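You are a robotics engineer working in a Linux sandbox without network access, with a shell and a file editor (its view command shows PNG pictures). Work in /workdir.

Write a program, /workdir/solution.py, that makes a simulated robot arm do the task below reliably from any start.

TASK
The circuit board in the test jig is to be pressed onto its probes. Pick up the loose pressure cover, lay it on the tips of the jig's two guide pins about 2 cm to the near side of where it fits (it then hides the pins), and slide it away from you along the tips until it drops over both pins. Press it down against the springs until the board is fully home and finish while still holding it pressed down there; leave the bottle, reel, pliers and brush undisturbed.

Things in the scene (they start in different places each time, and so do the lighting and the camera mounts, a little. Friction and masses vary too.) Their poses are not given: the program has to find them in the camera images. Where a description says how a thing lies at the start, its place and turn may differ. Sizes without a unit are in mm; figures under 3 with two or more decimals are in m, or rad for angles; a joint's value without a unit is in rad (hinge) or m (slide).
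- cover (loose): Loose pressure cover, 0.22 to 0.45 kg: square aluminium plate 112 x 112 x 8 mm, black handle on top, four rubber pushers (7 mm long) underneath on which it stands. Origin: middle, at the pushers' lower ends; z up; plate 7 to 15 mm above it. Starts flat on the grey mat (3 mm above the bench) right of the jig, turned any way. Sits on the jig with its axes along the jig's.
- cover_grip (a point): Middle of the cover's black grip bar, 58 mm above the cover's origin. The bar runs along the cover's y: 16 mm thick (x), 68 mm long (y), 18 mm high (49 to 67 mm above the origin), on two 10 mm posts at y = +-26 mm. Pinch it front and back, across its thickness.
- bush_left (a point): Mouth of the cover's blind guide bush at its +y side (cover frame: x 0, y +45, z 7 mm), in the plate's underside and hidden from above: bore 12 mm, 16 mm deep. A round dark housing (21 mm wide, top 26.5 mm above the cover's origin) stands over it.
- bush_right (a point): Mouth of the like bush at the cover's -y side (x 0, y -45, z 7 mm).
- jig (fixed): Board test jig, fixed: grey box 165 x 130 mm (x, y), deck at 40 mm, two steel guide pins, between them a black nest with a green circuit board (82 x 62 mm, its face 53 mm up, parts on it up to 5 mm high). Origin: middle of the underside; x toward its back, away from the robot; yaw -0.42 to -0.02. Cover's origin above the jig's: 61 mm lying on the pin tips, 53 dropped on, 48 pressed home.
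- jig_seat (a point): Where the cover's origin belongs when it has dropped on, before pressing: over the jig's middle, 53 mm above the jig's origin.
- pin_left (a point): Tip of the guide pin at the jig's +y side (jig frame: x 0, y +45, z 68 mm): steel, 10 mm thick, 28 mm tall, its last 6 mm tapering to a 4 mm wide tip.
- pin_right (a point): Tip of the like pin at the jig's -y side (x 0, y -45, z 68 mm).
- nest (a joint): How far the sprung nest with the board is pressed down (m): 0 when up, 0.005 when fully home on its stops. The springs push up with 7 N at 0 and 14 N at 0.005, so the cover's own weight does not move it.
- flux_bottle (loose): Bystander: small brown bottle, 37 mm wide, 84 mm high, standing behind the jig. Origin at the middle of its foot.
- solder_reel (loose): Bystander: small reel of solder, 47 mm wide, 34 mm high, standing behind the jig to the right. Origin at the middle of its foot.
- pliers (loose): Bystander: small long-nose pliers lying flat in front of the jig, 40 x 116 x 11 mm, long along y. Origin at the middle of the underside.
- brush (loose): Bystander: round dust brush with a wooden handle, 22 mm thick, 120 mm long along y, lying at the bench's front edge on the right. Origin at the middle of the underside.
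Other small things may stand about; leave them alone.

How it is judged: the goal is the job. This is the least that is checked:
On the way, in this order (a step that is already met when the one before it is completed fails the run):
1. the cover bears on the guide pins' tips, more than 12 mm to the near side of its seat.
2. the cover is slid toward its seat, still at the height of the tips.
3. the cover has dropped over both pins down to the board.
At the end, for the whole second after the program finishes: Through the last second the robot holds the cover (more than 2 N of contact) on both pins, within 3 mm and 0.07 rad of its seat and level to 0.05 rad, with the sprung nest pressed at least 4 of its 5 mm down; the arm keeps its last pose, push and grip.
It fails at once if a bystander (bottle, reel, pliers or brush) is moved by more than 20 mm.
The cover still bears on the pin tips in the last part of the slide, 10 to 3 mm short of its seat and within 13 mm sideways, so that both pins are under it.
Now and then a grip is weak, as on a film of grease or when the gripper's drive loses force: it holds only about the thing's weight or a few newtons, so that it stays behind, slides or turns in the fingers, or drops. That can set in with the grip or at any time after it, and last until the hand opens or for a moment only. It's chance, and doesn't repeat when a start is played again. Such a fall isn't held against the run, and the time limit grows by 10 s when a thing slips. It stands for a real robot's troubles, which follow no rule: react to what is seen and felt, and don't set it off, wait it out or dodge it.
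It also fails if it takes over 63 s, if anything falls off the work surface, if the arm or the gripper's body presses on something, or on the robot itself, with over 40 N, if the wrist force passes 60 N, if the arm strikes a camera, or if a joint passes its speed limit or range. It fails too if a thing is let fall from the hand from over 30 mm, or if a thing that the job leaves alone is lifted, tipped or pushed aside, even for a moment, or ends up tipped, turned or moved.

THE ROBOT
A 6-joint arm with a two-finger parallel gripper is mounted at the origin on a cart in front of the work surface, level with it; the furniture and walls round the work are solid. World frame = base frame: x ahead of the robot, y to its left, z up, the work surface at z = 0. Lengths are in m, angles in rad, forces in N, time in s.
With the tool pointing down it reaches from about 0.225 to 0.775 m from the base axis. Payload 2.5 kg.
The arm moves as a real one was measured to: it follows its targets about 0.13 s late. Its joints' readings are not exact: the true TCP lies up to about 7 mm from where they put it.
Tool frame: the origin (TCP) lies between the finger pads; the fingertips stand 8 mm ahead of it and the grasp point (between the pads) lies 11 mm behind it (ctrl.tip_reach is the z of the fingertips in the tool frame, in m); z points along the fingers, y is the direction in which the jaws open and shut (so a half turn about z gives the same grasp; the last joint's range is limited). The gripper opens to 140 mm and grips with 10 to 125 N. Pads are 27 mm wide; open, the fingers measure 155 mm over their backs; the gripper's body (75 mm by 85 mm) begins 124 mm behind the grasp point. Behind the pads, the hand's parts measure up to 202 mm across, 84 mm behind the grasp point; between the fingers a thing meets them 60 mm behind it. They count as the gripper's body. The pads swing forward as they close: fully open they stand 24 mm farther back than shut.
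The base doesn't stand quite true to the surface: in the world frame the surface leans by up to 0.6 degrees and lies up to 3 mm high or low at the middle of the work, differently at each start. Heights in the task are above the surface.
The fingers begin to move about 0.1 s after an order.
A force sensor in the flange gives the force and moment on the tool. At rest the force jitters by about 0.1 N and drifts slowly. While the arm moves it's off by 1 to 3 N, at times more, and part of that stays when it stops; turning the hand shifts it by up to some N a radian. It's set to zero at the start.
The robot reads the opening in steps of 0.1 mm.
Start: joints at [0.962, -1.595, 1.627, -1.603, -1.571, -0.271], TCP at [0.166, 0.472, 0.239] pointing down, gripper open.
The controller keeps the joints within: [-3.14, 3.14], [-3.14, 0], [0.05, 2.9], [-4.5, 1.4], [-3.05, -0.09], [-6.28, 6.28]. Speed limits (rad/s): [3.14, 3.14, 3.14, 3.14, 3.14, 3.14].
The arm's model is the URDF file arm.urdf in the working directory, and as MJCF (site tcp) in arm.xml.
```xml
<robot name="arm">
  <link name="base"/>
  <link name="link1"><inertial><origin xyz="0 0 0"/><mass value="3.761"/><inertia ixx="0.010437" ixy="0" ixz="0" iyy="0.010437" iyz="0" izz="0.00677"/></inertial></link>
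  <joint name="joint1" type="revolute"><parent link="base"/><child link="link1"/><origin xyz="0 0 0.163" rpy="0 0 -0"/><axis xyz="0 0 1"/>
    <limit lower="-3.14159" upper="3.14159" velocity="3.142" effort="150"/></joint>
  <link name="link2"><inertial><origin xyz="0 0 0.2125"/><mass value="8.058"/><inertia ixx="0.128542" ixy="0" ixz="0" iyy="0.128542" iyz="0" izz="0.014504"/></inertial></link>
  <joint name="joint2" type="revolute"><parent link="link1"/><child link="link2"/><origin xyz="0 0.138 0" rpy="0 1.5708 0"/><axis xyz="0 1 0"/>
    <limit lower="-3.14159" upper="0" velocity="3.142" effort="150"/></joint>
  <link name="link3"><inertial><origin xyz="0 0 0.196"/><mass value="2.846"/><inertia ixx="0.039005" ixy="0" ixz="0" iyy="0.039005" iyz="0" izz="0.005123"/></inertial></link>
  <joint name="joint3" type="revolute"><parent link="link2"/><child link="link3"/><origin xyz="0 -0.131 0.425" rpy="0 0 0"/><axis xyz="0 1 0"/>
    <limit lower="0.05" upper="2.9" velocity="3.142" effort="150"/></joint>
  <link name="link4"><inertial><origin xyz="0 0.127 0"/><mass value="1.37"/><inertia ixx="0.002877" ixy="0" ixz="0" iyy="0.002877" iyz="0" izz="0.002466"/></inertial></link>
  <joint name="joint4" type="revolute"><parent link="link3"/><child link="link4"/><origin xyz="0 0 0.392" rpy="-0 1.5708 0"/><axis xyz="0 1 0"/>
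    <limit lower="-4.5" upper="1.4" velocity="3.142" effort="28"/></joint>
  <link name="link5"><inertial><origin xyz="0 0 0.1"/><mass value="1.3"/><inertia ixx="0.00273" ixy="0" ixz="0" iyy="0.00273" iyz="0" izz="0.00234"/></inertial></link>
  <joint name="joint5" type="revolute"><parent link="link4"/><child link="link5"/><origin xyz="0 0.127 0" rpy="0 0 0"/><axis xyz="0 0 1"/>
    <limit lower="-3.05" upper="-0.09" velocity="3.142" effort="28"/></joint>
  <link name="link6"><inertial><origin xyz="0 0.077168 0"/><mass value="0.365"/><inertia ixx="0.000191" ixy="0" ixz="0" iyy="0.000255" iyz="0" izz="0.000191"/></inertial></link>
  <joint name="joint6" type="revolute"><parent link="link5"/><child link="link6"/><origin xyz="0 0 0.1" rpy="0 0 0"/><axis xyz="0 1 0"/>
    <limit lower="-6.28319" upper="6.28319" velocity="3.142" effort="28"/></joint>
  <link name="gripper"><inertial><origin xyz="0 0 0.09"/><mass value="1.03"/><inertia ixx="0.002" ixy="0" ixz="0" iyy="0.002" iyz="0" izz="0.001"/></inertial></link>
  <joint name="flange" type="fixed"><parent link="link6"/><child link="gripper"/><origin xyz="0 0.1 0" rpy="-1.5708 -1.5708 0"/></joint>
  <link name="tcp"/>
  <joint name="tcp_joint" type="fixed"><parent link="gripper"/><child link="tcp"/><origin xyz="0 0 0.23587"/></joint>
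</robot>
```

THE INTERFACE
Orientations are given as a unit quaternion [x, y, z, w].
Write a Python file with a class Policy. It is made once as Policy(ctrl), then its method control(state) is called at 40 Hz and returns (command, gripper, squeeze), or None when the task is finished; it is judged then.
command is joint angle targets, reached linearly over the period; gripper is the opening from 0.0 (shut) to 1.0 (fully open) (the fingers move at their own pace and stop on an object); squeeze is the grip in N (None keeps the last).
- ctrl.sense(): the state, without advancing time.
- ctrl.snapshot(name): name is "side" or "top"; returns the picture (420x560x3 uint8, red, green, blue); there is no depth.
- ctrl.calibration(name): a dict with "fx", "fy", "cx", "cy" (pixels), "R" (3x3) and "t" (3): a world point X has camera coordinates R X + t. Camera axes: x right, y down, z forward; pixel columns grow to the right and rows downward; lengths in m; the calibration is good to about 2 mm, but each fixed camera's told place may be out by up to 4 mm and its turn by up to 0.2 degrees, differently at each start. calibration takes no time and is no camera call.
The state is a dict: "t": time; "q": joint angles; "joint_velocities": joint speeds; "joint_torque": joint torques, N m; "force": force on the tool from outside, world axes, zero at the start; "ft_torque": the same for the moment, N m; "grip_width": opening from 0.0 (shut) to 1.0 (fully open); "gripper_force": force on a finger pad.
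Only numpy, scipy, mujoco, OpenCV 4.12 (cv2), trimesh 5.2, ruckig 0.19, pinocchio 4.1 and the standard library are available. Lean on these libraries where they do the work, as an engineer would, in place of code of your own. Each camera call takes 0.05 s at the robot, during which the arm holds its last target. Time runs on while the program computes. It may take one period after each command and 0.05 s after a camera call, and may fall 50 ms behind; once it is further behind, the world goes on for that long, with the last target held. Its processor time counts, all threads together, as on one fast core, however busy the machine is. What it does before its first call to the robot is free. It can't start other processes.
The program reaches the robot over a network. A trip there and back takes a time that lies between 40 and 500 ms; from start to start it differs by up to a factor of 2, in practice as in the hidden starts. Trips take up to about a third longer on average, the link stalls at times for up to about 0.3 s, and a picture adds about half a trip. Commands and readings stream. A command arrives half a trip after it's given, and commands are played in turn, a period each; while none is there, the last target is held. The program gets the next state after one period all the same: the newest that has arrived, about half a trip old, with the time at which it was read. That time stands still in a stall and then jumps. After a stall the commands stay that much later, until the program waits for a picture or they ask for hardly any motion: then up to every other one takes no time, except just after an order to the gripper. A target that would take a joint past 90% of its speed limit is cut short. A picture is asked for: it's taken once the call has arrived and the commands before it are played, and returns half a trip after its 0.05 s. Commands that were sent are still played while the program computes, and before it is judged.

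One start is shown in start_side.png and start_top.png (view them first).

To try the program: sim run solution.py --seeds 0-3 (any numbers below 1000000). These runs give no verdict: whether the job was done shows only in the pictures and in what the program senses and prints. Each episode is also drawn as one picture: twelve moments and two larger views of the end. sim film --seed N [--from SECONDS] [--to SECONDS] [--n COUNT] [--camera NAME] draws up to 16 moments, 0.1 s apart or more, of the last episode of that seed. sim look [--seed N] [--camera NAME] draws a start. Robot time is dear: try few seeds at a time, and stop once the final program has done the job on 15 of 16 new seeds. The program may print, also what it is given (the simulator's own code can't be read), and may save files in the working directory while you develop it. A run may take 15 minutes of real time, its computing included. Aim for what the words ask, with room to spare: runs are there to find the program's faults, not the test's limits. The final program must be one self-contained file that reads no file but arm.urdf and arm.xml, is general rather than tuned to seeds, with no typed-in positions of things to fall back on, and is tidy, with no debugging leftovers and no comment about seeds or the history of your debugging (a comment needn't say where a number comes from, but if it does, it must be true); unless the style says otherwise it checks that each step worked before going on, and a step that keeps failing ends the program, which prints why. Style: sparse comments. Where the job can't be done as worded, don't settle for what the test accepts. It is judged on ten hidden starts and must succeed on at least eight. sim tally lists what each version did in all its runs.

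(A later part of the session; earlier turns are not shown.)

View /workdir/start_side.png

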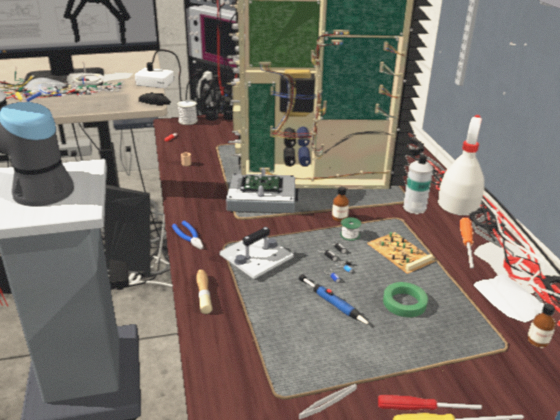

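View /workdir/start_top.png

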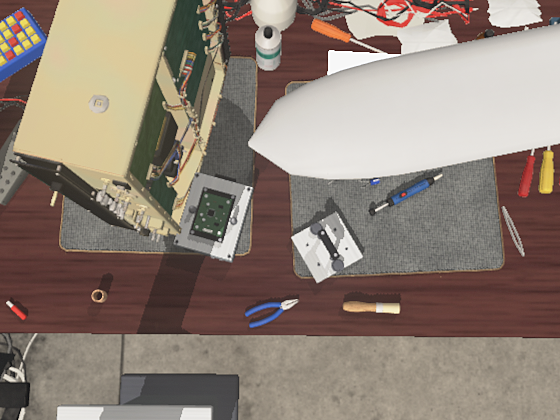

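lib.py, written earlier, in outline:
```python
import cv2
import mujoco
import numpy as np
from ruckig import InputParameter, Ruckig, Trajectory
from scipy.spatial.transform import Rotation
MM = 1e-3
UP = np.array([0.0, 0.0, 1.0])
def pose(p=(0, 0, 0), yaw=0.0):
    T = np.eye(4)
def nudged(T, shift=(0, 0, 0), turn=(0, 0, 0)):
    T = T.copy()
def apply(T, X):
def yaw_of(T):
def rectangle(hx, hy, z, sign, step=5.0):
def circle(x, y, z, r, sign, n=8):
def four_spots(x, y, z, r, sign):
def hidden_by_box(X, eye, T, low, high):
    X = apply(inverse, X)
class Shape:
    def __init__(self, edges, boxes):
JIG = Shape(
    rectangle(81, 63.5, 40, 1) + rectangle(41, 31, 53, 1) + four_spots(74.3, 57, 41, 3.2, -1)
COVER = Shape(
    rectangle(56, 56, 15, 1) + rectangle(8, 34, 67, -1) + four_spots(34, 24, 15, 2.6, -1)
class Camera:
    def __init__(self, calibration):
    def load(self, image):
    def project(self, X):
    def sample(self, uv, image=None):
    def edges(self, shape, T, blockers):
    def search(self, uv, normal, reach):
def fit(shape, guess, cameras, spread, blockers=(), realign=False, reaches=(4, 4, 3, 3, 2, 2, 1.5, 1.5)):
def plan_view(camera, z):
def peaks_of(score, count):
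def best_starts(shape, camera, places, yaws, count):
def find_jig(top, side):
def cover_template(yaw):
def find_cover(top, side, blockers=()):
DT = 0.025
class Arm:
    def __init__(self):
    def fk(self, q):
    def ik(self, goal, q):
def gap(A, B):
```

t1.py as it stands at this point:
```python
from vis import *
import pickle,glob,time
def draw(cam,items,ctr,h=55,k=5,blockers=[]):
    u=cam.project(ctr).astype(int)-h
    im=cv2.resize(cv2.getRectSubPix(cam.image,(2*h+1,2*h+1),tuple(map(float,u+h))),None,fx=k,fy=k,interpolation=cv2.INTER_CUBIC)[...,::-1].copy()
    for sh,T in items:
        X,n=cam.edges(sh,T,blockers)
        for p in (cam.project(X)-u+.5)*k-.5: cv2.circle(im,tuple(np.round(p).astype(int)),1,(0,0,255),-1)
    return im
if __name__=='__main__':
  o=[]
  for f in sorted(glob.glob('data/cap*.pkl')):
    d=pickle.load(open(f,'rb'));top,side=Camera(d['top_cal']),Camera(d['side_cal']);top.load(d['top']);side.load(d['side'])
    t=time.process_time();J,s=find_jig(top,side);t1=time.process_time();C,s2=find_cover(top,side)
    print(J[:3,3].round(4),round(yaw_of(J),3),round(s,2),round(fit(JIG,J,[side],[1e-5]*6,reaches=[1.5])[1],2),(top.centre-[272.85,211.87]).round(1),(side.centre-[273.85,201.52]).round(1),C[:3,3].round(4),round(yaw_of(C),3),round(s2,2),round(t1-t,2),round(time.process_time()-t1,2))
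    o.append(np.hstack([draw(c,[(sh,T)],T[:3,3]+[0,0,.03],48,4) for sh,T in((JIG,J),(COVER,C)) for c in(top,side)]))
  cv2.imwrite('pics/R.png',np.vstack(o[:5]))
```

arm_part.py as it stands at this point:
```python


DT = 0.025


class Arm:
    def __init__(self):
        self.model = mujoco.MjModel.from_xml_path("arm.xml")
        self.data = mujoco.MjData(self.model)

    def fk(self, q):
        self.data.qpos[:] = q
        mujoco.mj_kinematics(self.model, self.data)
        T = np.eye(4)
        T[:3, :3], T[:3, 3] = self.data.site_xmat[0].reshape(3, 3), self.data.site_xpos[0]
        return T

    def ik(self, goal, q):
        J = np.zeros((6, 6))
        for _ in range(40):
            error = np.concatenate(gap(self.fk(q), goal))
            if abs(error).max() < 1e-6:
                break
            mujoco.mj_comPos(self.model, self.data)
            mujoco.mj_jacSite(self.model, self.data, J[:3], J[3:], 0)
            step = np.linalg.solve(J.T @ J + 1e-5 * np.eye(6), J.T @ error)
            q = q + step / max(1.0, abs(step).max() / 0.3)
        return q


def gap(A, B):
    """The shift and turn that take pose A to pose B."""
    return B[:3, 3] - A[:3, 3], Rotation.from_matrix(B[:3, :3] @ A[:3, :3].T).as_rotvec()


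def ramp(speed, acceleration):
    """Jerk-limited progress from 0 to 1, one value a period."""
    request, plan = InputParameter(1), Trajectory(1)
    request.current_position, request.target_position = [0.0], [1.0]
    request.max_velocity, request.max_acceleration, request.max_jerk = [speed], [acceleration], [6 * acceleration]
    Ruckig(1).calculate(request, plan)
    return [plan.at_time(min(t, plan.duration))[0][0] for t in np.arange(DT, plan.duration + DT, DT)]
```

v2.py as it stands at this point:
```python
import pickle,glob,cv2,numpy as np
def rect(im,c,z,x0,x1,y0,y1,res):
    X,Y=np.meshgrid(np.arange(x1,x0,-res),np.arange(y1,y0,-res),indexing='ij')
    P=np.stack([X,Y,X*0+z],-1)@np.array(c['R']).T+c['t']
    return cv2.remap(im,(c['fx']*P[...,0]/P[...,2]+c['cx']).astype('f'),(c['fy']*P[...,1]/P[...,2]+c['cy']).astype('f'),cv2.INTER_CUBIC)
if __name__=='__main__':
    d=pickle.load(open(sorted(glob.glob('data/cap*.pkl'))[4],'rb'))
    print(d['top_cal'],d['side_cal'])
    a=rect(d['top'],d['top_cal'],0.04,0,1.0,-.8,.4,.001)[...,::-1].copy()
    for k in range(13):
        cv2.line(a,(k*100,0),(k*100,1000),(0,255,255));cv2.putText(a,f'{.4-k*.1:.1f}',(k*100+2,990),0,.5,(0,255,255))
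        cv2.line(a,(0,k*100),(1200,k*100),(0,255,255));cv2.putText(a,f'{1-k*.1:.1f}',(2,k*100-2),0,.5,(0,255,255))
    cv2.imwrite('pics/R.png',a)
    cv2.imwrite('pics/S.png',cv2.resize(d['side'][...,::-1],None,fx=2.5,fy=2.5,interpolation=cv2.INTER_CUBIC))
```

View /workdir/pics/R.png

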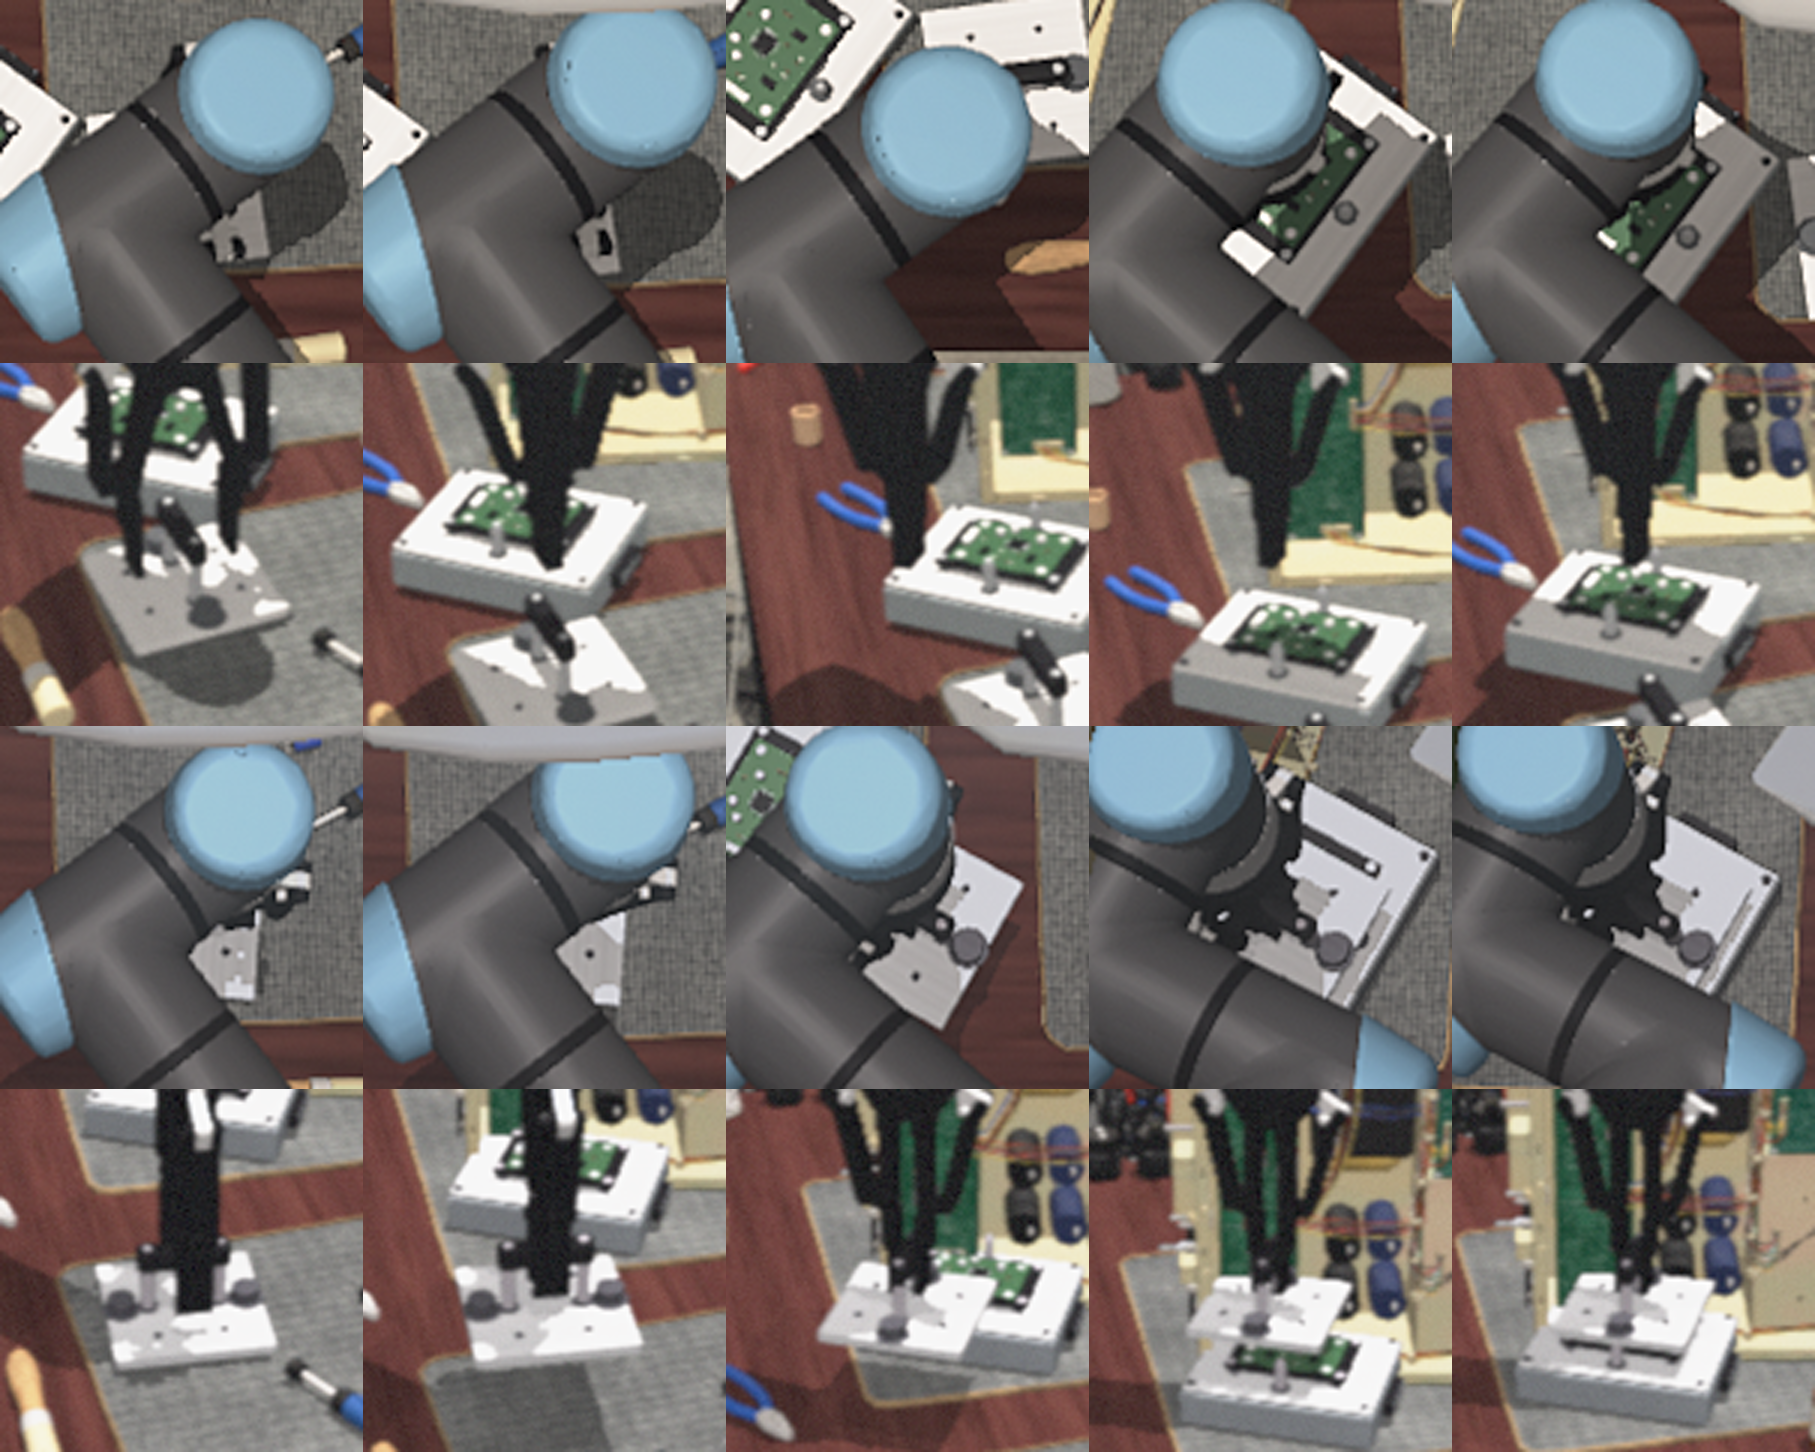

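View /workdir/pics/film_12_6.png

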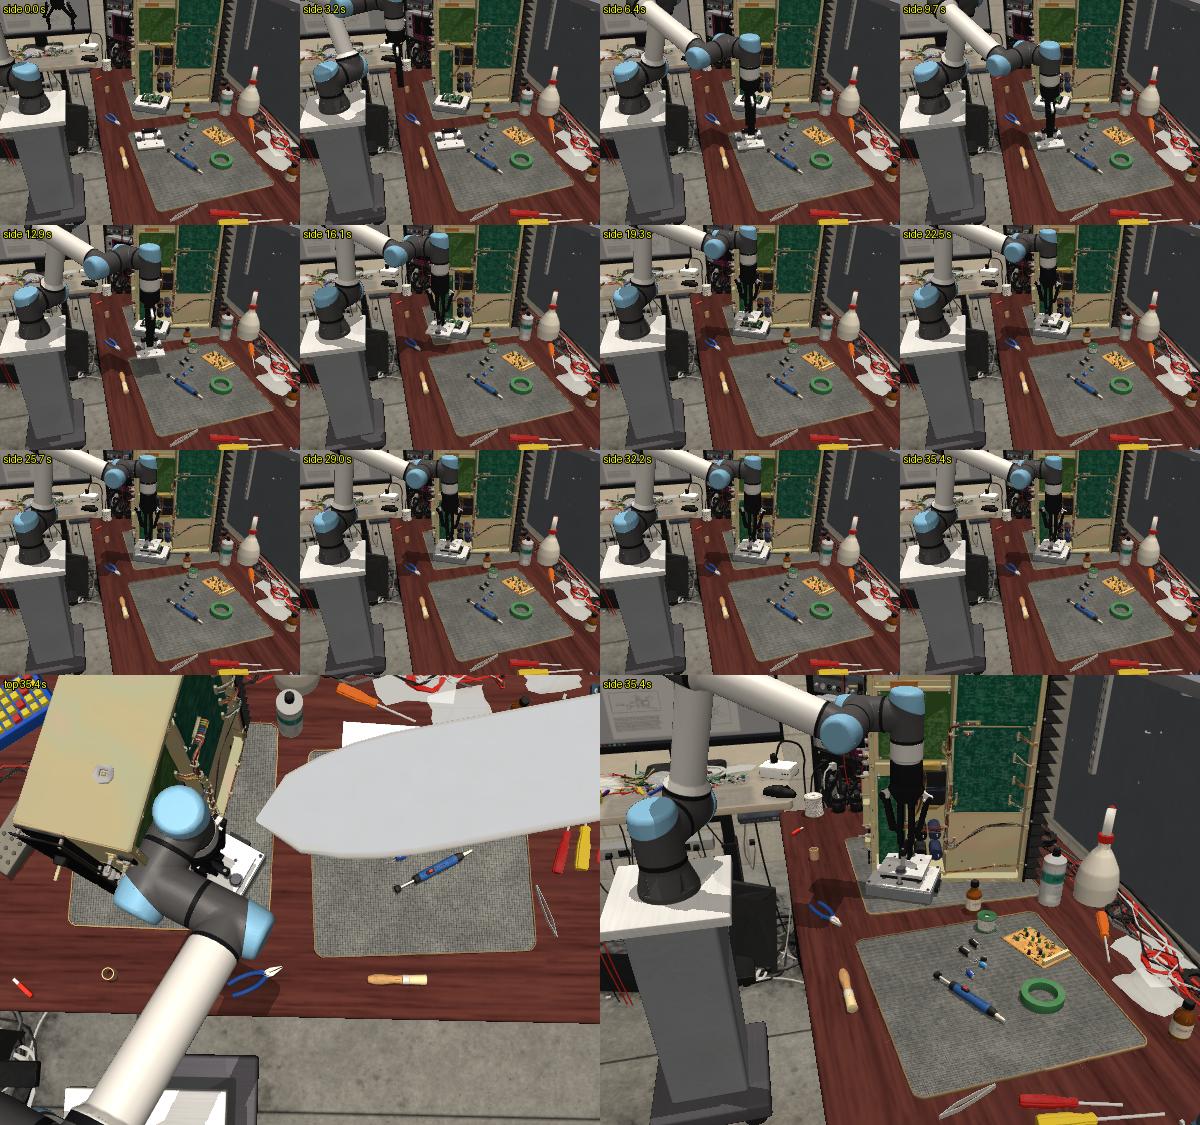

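```bash
cd /workdir; python - <<'E'
s=open('arm_part.py').read()
s=s.replace('''

def gap(A''','''
    def blockers(self, q):
        """Boxes around the parts of the arm that can hide the work from a camera."""
        tool, boxes = self.fk(q), []
        for name, low, high in ARM_BOXES:
            T = tool
            if name != "tcp":
                T = pose(self.data.body(name).xpos)
                T[:3, :3] = self.data.body(name).xmat.reshape(3, 3)
            boxes.append((T, np.array(low) * MM, np.array(high) * MM))
        return boxes


def gap(A''').replace('''DT = 0.025
''','''DT = 0.025
ARM_BOXES = [
    ("link3", (-40, -45, 0), (40, 45, 430)), ("link4", (-42, -50, -42), (42, 165, 42)),
    ("link5", (-42, -55, -50), (42, 45, 138)), ("link5", (-38, 0, 62), (38, 130, 138)),
    ("tcp", (-38, -45, -220), (38, 45, -130)), ("tcp", (-19, -65, -135), (19, 65, -75)),
    ("tcp", (-15, -22, -80), (15, 22, 8))]
''')
open('arm_part.py','w').write(s)
E
cat vis.py arm_part.py > lib.py; cat > t3.py <<'E'
from lib import *
from t1 import draw
import pickle,time
GRASP = np.array([[0,1,0,0],[1,0,0,0],[0,0,-1,0.044],[0,0,0,1.]])
arm=Arm();d=pickle.load(open('data/e1_0.3105.pkl','rb'));cams=[];o=[]
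for n in('top','side'):
    c=Camera.__new__(Camera);c.__dict__.update(d[n]);cams.append(c)
for p in d['pics'][3:]:
    cams[0].load(p[1]);cams[1].load(p[2]);G=arm.fk(p[0])@np.linalg.inv(GRASP);B=arm.blockers(p[0])
    for off in([0,0,0],[.005,-.007,0],[-.005,.007,-.004],[0,0,.008]):
        t=time.process_time();T,s=fit(COVER,nudged(G,off),cams,[.008,.008,.008,.03,.03,.02],B)
        a,b=gap(G,T);print((G[:3,:3].T@a*1e3).round(1),(G[:3,:3].T@b).round(3),round(s,2),round(time.process_time()-t,2))
    print()
    o.append(np.vstack([draw(c,[(COVER,T)],T[:3,3]+[0,0,.02],45,4,B) for c in cams]))
cv2.imwrite('pics/R.png',np.hstack(o[1:]))
E
python t3.py
```

View /workdir/pics/R.png

```text
[-1.  -0.6  1.2] [-0.     0.015 -0.006] 0.7 0.06
[-0.3 -0.3 -5.6] [ 0.004  0.006 -0.003] 0.41 0.06
[-1.1 -0.5  1.2] [-0.001  0.015 -0.005] 0.71 0.06
[-1.  -0.5  1.2] [-0.     0.015 -0.006] 0.71 0.06

[-1.2  0.1 -0.2] [ 0.002  0.013 -0.006] 0.61 0.06
[ 5.8 -1.1  1.1] [0.016 0.07  0.003] 0.39 0.06
[-1.2  0.1 -0.3] [ 0.002  0.013 -0.005] 0.62 0.06
[-1.2  0.1 -0.2] [ 0.002  0.014 -0.006] 0.61 0.06

[ 0.2 -0.5  0.5] [0.015 0.018 0.004] 0.71 0.06
[ 0.2 -0.5  0.5] [0.014 0.017 0.004] 0.71 0.06
[ 0.1 -0.5  0.5] [0.015 0.018 0.005] 0.71 0.06
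[ 0.2 -0.5  0.6] [0.015 0.018 0.005] 0.71 0.06

[-0.3  0.4 -1.1] [ 0.017  0.011 -0.002] 0.61 0.06
[-0.2  0.5 -1.1] [ 0.017  0.01  -0.003] 0.63 0.06
[-0.3  0.5 -1.1] [ 0.017  0.011 -0.002] 0.61 0.06
[-0.3  0.4 -1. ] [ 0.017  0.011 -0.002] 0.61 0.06

[ 0.6  0.4 -0.2] [ 0.016  0.002 -0.   ] 0.63 0.06
[ 0.7  0.4 -0.2] [0.016 0.002 0.001] 0.62 0.06
[ 0.5  0.5 -0.3] [ 0.017  0.002 -0.001] 0.63 0.06
[ 0.6  0.4 -0.2] [ 0.017  0.002 -0.001] 0.63 0.06

[-0.8  0.7 -1.1] [ 0.019  0.014 -0.001] 0.6 0.06
[-0.7  0.7 -1.1] [ 0.019  0.013 -0.001] 0.6 0.06
[-0.8  0.8 -1.1] [ 0.02   0.013 -0.002] 0.61 0.06
[-0.8  0.7 -1. ] [ 0.019  0.014 -0.001] 0.61 0.06
```

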